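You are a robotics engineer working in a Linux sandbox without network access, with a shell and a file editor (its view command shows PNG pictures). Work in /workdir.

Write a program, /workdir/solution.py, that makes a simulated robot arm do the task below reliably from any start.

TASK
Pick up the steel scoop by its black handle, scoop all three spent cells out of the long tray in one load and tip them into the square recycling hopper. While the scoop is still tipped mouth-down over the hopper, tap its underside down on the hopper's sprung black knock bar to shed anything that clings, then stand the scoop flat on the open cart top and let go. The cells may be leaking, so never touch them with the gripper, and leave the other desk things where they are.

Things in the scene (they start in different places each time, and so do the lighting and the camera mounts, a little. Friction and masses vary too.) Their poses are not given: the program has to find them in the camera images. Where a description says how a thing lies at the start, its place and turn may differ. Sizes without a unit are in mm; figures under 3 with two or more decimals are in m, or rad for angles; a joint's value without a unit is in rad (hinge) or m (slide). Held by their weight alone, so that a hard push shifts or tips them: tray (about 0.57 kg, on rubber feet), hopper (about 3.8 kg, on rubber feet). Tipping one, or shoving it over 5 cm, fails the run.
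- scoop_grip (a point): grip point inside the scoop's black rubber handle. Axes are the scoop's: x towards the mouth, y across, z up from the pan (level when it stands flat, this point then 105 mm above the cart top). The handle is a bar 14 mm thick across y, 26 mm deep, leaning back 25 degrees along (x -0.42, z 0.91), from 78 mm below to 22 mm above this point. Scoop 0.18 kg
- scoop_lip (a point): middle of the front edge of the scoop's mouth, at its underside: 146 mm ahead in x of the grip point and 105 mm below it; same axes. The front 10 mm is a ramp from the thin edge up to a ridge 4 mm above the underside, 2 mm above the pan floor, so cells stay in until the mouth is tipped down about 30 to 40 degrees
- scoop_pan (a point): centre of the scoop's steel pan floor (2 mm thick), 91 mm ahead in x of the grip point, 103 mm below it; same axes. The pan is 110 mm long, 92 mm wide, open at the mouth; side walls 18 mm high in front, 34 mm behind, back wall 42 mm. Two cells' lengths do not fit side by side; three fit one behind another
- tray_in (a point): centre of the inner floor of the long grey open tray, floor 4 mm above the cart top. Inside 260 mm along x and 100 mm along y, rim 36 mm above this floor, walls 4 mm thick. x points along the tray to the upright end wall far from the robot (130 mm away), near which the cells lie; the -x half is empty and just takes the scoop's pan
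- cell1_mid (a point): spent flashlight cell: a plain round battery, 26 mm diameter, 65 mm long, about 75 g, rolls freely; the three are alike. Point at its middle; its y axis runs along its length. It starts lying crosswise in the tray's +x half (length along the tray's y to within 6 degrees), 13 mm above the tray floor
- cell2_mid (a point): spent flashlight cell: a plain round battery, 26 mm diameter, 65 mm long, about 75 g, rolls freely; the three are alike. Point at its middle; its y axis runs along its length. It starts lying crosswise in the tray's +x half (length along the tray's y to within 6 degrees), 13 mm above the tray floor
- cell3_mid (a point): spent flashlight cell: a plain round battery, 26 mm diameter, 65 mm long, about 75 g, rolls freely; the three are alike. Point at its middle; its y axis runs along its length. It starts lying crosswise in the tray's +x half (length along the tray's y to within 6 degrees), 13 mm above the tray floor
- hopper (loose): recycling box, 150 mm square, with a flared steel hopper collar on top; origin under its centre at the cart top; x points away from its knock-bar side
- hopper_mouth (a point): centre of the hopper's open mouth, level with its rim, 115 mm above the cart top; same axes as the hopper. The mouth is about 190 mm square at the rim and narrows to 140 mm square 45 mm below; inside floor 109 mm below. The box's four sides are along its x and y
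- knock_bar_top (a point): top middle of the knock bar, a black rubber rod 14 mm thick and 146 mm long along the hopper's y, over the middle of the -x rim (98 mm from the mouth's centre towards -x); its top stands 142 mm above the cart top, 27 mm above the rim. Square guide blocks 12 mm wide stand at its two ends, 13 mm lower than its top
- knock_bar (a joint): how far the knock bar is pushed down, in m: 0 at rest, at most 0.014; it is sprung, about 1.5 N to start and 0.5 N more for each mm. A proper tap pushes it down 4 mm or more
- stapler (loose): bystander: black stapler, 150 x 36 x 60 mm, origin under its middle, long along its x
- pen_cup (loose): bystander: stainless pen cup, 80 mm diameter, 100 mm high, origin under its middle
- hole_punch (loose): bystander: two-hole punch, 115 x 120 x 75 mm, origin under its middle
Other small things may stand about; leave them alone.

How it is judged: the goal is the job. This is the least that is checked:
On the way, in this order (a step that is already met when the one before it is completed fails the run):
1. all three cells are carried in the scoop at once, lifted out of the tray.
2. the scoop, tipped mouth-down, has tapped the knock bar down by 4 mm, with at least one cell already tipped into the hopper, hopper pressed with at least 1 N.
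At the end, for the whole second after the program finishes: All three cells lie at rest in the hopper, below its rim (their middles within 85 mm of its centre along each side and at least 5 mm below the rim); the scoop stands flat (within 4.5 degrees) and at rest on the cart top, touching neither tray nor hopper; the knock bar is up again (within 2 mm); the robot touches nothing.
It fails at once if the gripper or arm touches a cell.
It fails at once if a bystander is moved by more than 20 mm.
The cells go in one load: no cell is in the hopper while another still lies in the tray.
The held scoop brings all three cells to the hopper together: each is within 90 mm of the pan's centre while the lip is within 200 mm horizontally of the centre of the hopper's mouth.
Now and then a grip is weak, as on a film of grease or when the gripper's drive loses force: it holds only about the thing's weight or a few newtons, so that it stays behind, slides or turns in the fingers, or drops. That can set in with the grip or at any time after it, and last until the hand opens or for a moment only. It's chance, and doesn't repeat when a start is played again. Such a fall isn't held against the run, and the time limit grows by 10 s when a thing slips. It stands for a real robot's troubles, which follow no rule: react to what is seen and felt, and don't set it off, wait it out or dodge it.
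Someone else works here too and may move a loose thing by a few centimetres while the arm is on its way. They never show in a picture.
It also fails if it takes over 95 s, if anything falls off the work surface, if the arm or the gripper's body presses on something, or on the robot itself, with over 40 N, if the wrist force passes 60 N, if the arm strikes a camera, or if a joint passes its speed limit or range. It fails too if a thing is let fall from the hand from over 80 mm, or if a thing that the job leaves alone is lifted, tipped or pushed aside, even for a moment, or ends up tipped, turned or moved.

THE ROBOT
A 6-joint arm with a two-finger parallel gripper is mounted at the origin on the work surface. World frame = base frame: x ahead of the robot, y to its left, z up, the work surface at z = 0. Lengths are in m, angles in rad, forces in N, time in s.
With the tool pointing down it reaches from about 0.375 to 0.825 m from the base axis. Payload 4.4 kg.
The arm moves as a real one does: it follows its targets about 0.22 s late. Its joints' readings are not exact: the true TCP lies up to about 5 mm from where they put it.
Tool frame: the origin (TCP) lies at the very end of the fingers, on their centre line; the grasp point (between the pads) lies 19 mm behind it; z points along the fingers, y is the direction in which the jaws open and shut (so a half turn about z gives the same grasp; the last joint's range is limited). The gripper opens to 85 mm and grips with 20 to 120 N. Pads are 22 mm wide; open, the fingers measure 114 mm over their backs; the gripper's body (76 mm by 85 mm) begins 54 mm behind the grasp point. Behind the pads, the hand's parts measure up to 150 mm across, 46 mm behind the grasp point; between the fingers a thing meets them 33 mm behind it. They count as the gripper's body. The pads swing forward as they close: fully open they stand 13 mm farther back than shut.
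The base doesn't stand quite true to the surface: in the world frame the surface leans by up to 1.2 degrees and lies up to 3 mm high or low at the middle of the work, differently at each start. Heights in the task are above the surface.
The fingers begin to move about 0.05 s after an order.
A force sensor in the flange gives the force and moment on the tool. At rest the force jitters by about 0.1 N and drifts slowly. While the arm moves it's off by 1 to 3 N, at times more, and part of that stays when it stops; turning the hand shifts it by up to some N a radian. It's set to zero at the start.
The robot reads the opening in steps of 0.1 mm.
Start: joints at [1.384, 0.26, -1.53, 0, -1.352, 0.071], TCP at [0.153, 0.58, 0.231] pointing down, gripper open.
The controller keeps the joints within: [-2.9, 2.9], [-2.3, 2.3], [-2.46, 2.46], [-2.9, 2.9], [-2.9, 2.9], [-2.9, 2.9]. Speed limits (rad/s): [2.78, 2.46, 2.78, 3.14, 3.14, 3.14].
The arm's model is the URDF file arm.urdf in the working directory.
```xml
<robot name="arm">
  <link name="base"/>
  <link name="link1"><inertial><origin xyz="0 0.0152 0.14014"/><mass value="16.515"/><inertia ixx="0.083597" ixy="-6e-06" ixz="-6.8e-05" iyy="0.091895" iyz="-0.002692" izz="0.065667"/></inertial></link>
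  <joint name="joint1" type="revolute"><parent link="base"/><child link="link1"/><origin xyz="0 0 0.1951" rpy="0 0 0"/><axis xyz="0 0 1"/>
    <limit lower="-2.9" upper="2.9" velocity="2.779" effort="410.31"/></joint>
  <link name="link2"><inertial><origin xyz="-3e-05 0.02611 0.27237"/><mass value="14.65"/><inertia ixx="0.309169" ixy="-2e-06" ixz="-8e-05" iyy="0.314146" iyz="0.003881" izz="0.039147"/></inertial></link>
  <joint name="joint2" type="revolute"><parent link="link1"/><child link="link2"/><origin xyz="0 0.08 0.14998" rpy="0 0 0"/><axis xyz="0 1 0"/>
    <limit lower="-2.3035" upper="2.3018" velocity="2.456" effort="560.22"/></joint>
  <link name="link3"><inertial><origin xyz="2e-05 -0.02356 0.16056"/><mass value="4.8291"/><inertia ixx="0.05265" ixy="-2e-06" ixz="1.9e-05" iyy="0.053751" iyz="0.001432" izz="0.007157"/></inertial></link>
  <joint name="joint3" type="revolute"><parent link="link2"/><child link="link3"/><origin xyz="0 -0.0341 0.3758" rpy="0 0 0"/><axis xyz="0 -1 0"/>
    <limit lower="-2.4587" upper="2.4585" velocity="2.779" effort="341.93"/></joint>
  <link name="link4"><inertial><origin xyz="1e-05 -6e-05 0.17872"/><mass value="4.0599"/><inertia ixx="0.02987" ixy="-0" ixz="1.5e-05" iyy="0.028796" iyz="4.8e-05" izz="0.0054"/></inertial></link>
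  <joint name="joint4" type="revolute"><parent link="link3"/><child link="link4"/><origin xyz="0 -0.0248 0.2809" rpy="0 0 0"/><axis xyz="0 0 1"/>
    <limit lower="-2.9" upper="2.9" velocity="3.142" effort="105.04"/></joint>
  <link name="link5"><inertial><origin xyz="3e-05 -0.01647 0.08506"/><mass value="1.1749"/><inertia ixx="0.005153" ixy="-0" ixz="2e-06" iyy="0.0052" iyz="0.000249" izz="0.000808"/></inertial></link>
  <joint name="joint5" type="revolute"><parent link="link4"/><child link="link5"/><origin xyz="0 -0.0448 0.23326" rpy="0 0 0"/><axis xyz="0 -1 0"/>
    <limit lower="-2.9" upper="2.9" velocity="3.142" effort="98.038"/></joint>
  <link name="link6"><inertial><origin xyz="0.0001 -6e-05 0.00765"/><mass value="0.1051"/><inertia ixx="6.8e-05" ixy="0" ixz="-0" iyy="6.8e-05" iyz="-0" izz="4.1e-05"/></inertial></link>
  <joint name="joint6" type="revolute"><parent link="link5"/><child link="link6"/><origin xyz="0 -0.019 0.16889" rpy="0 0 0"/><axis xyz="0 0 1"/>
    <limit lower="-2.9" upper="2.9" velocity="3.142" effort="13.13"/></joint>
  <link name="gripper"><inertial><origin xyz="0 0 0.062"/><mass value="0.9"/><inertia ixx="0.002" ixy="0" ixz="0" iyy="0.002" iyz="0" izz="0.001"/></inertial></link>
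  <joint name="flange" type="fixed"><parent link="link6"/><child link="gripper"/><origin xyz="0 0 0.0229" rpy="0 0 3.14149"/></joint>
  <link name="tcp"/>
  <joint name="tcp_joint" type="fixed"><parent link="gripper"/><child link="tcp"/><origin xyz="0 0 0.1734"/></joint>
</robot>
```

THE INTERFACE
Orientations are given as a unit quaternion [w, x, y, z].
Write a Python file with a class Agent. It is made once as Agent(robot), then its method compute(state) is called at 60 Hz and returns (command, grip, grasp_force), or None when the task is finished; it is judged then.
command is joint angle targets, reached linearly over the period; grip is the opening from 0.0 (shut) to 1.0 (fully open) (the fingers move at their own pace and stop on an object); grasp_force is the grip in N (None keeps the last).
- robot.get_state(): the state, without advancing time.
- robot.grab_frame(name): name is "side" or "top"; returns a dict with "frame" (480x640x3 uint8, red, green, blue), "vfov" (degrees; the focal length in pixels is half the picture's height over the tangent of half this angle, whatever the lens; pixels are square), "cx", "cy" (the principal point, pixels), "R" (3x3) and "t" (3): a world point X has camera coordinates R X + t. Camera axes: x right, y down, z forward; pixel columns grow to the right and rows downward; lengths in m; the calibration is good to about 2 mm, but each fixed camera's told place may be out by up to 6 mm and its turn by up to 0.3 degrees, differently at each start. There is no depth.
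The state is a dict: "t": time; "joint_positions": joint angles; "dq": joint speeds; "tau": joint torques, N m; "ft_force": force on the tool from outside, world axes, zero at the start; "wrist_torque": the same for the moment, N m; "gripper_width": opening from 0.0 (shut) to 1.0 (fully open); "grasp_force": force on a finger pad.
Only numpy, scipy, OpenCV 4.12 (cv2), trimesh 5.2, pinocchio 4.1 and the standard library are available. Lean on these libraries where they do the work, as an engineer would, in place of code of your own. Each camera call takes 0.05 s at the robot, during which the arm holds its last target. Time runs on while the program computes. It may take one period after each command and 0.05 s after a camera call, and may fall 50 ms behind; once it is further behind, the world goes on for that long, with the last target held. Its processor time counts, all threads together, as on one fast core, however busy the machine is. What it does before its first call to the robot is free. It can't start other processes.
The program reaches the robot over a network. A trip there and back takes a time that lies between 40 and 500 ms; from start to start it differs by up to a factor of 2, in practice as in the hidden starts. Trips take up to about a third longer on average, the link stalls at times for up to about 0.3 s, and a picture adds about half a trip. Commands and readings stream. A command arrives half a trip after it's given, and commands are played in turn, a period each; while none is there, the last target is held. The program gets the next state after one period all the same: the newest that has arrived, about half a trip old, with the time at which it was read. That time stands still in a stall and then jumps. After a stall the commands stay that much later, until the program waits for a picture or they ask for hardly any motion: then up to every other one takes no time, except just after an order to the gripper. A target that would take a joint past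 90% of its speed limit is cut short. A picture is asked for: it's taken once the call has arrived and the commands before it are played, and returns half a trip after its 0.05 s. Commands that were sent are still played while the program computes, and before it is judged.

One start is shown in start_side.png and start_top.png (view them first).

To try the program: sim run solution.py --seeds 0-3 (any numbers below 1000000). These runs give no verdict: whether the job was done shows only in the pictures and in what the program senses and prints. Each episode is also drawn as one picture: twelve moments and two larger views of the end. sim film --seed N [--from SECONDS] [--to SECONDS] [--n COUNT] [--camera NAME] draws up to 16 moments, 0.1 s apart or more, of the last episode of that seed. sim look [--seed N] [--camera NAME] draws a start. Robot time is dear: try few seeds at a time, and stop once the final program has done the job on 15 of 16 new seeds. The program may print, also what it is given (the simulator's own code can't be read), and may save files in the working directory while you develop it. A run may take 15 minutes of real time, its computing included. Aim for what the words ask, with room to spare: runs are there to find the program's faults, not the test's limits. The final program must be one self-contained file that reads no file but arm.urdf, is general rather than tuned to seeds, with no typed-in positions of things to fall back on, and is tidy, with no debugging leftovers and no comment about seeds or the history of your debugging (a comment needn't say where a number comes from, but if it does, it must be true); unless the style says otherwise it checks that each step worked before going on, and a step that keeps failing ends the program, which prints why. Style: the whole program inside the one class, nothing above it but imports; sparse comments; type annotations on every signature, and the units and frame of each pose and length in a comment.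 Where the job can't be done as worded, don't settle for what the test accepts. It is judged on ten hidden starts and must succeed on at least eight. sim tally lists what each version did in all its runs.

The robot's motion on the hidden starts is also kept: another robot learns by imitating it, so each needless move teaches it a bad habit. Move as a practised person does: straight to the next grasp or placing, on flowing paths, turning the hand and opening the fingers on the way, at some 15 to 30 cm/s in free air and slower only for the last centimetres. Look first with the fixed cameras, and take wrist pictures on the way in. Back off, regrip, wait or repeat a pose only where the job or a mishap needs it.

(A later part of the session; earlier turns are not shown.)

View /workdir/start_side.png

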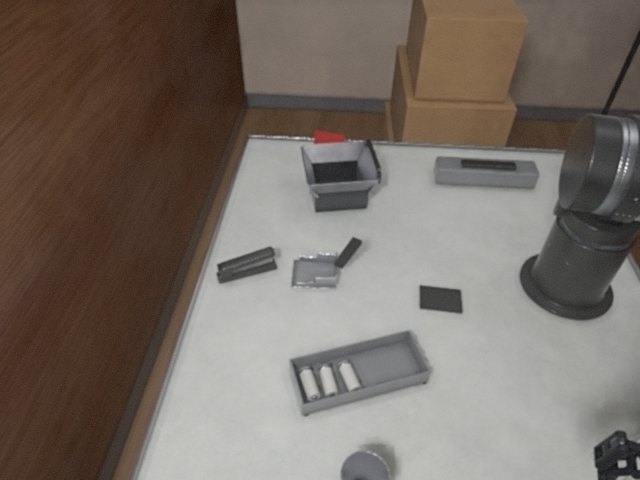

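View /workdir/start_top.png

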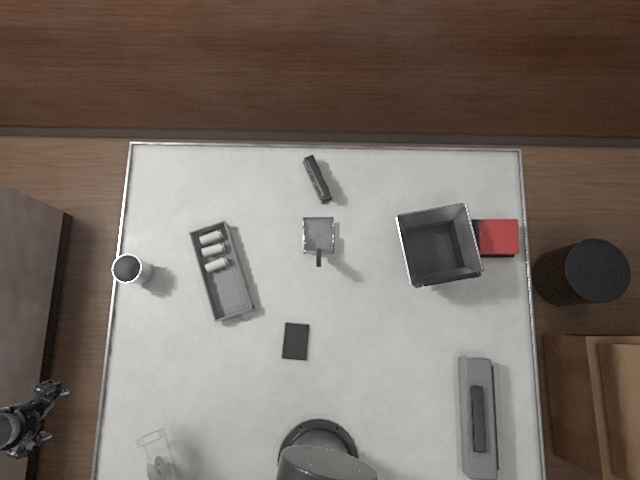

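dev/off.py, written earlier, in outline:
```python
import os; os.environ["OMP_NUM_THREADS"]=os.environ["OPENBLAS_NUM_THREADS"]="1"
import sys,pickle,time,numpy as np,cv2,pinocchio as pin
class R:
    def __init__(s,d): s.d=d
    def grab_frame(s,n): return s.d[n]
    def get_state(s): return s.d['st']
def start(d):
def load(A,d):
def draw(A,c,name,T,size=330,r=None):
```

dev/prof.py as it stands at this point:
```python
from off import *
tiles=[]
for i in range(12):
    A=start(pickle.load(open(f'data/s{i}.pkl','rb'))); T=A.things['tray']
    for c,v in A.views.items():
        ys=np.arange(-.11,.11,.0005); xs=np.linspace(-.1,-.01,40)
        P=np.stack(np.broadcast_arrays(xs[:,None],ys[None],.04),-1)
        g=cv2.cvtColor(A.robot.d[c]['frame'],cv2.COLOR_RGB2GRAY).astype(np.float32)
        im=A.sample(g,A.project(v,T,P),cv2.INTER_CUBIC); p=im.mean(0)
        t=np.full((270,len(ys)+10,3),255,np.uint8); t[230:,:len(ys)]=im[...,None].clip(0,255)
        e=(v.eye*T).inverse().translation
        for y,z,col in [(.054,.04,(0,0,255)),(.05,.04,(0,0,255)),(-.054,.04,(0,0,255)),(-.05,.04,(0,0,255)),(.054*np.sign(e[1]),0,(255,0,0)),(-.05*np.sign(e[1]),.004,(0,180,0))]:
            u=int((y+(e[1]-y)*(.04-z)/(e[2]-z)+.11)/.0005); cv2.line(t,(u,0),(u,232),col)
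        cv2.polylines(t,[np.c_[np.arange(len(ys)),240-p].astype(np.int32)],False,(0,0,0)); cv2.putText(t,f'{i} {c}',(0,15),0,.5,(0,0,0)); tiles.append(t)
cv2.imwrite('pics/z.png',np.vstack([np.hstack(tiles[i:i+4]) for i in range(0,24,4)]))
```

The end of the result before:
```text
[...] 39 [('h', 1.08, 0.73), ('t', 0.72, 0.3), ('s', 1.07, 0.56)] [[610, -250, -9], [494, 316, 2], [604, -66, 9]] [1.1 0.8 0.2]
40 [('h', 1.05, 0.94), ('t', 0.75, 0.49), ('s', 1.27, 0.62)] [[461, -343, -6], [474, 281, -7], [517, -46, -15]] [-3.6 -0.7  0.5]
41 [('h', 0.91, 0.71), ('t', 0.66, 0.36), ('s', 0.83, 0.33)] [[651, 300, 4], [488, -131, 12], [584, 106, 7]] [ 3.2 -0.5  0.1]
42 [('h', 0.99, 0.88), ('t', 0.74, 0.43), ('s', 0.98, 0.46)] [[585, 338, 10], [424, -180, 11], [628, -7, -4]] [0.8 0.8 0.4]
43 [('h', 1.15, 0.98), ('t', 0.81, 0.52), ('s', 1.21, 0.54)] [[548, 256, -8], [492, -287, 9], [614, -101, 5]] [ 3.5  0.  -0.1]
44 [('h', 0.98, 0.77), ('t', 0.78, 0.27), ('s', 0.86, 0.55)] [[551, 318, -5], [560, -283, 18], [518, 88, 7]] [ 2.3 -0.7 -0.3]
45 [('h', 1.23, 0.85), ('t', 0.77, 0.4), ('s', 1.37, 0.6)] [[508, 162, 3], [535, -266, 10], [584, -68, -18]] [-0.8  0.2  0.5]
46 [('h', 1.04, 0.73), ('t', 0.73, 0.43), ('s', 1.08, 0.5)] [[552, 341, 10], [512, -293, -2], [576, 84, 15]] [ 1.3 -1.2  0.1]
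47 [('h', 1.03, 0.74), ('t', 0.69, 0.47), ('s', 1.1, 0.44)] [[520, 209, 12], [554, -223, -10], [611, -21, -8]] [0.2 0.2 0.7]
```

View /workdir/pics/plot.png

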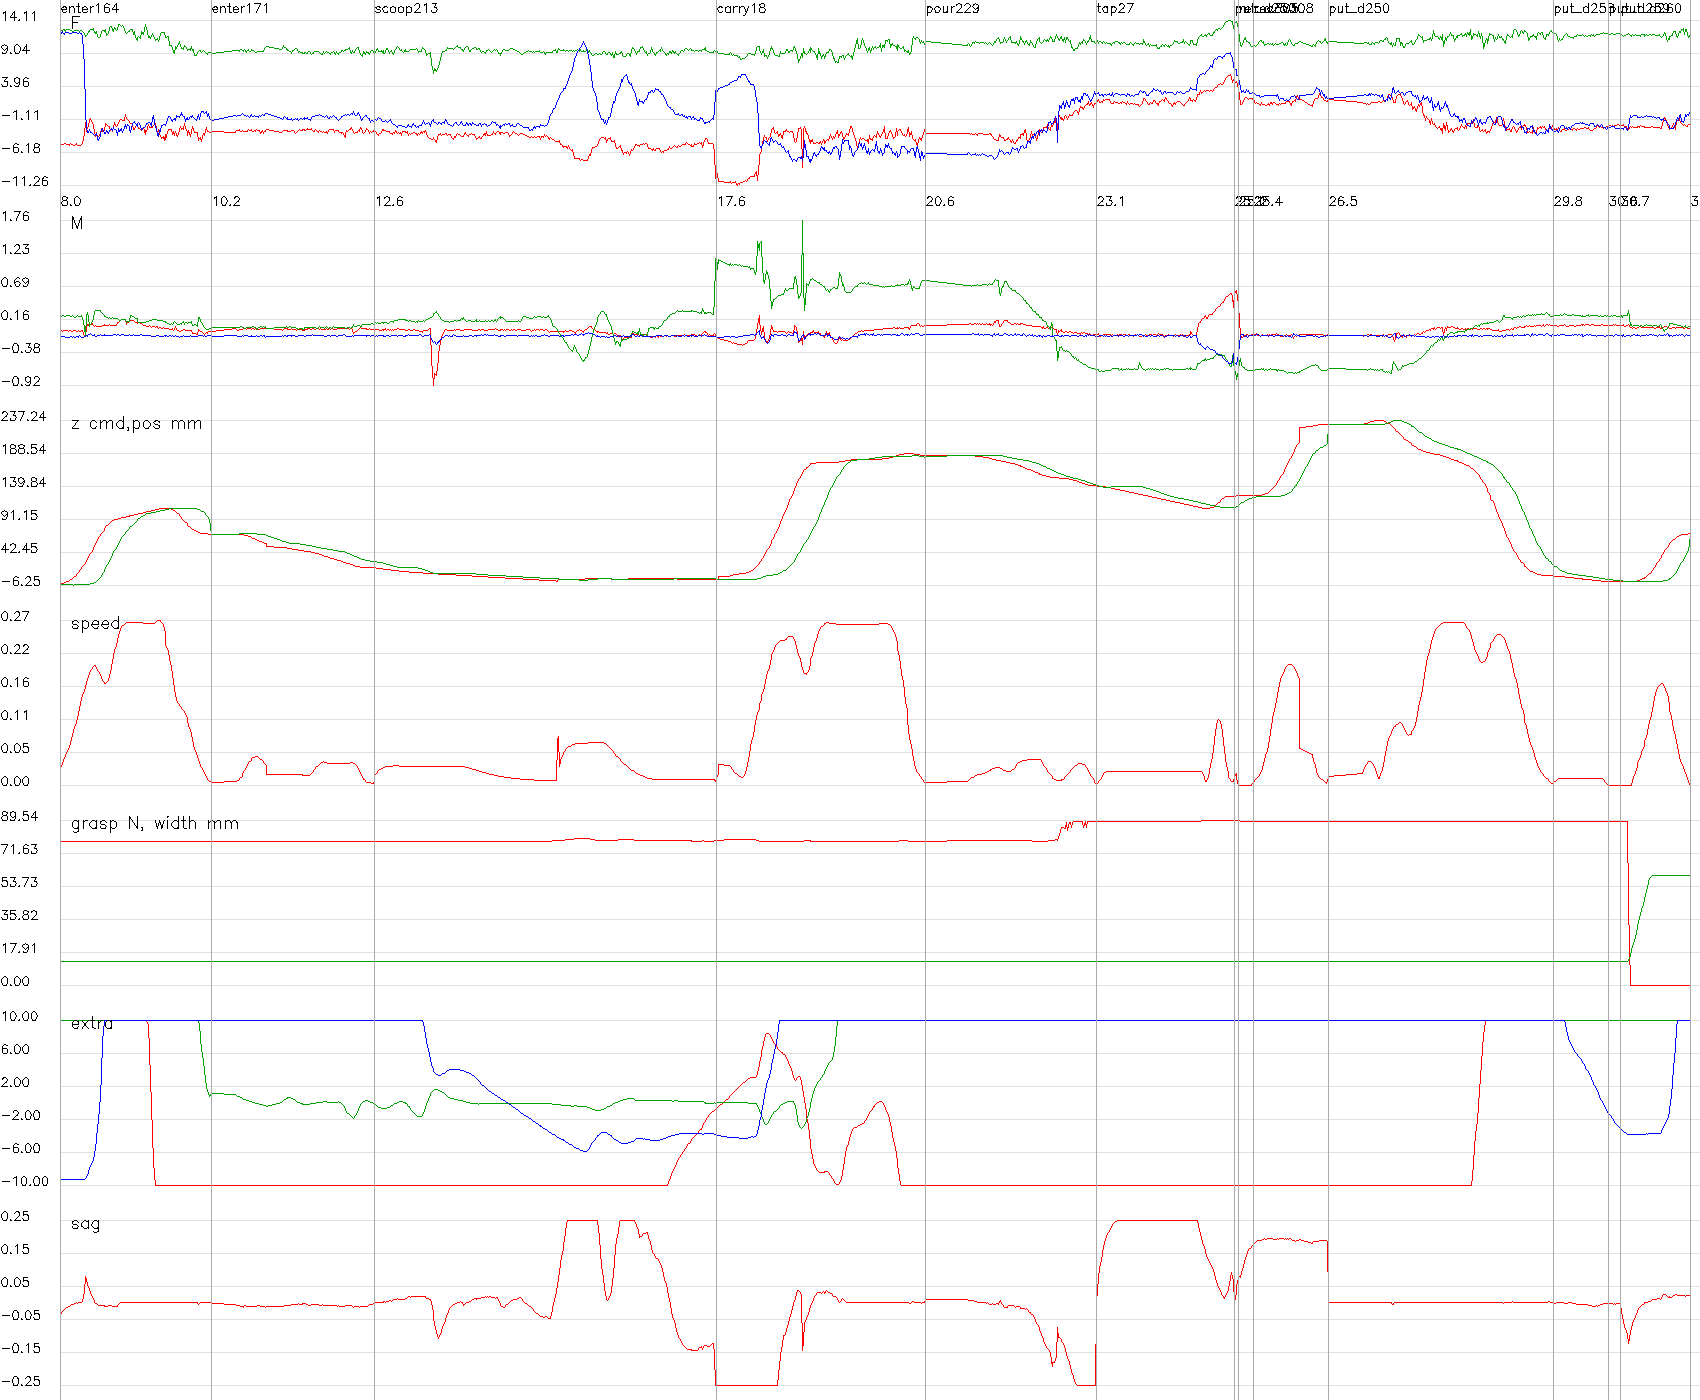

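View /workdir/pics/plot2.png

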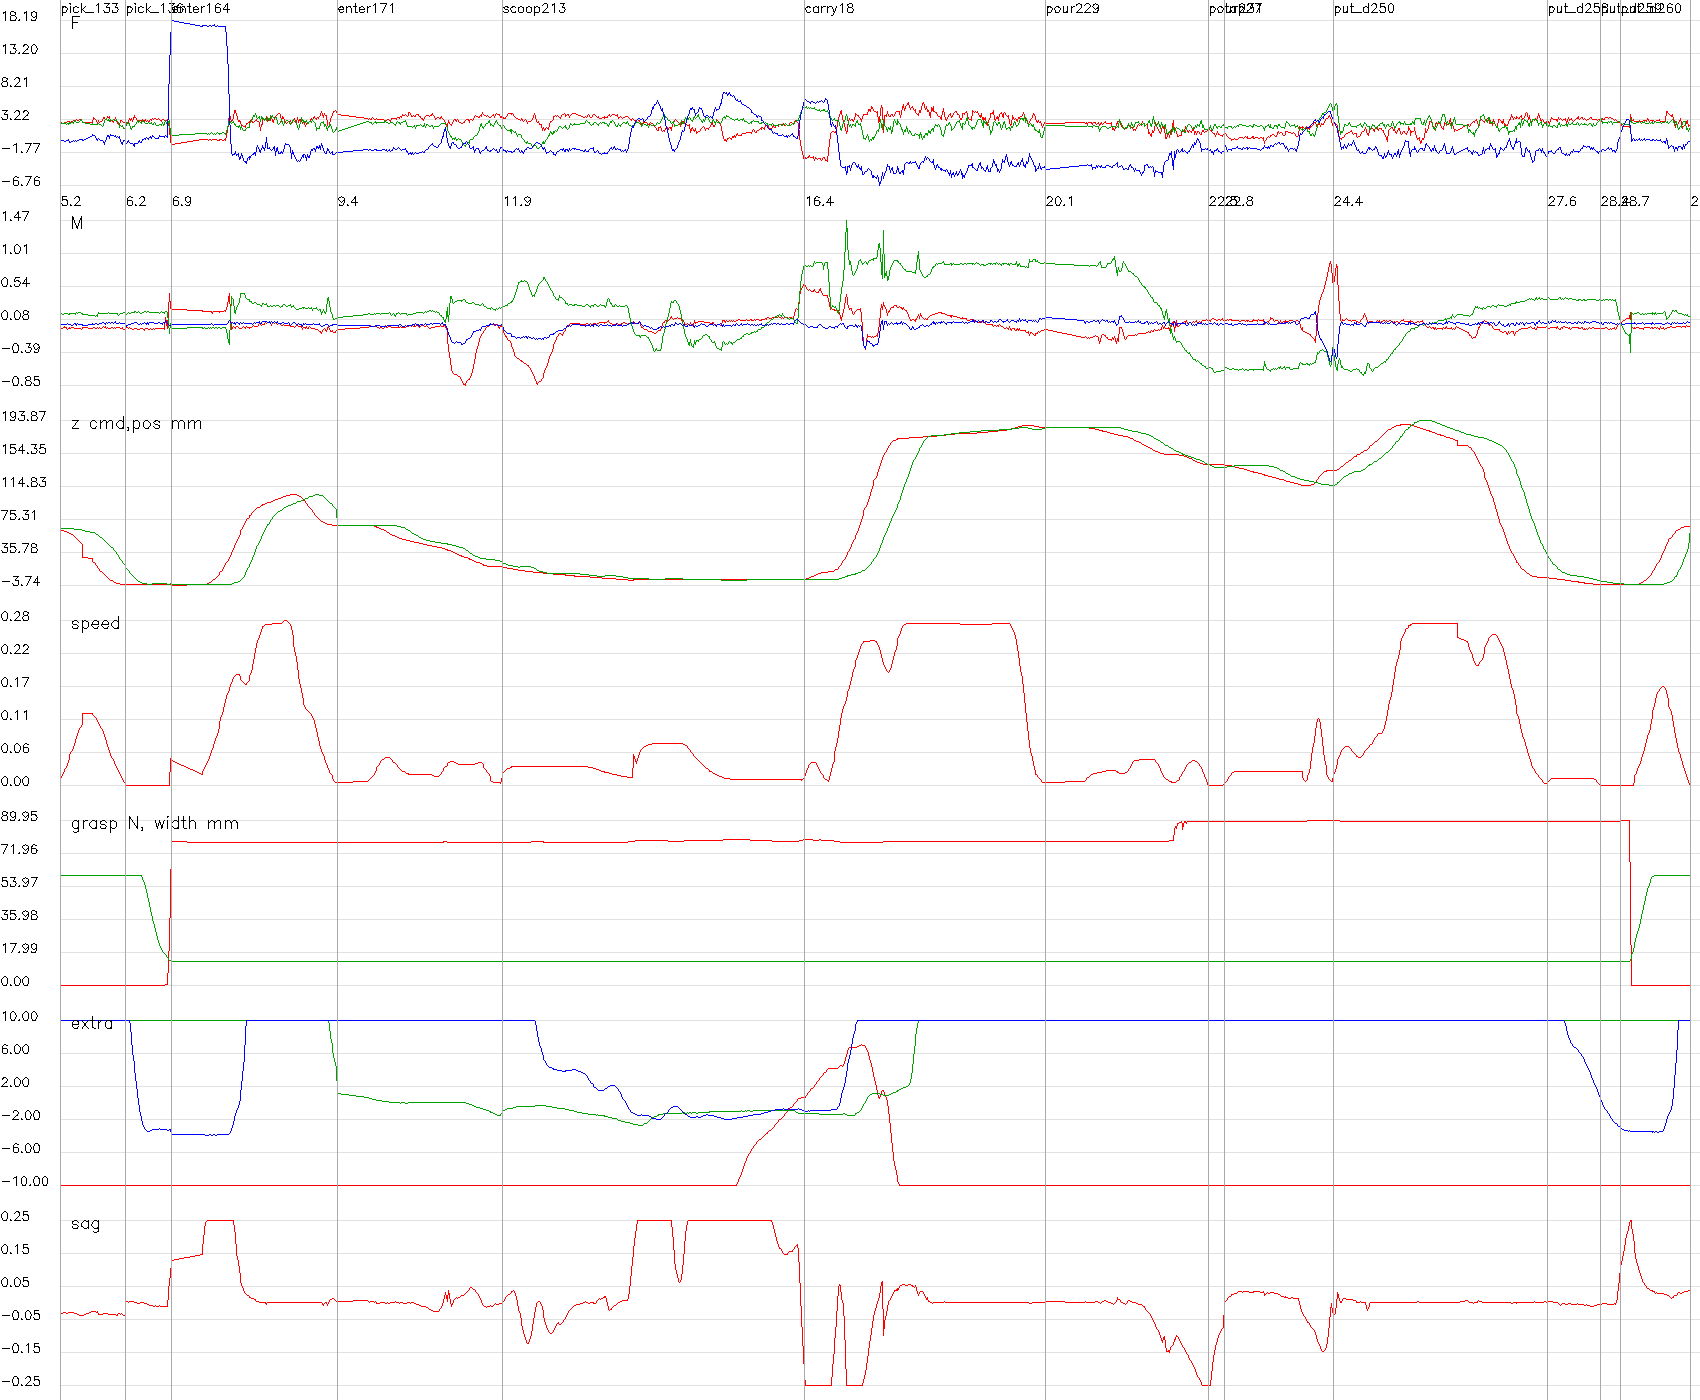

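```bash
cd /workdir; cat > dev/tr.py <<'E'
from off import *
X=[]
for i in range(48):
    A=start(pickle.load(open(f'data/s{i}.pkl','rb'))); v=lambda T:np.r_[T.translation*1e3,pin.rpy.matrixToRpy(T.rotation)*1e3]
    r=[]
    for c,w in A.views.items():
        told=A.trim[c].inverse()*w.eye
        for p in ([0,0,0],[.5,-.3,0],[.55,0,0],[.5,.3,0]):
            d=told.rotation.T@w.eye.act(np.array(p,float)); e=told.inverse().translation; r+=list((p-(e-d*e[2]/d[2]))[:2]*1e3)
    X.append(np.r_[r,v(A.cart*A.pose(.53))[2:5],A.things['tray'].translation[1]])
X=np.array(X); np.set_printoptions(precision=1)
for m in (X[:,-1]<0,X[:,-1]>0): print(m.sum()); print(X[m].mean(0)); print(X[m].std(0))
E
python3 dev/tr.py; python3 dev/prof.py
```

View /workdir/pics/z.png

```text
26
[-0.8 -0.6 -0.1 -1.3  0.1 -0.8  0.2 -0.2  0.3 -0.3  0.6  0.6  0.3  0.5  0.1  0.3 -0.2 -0.6  5.  -0.3]
[4.1 3.3 3.9 3.4 4.1 3.3 4.2 3.3 5.5 6.1 4.4 6.7 4.2 5.1 4.  4.  2.  9.5 6.9 0.1]
22
[-1.1 -0.9 -0.9 -1.1 -1.  -0.9 -1.  -0.9 -1.6 -0.8 -1.2 -0.8 -1.1 -0.7 -1.1 -0.5 -0.4  4.6  2.5  0.3]
[ 4.3  3.9  3.9  4.1  4.   3.9  4.1  4.   4.9  5.5  4.   6.3  3.8  4.8  3.7  3.7  2.1 10.1  8.6  0.1]
```

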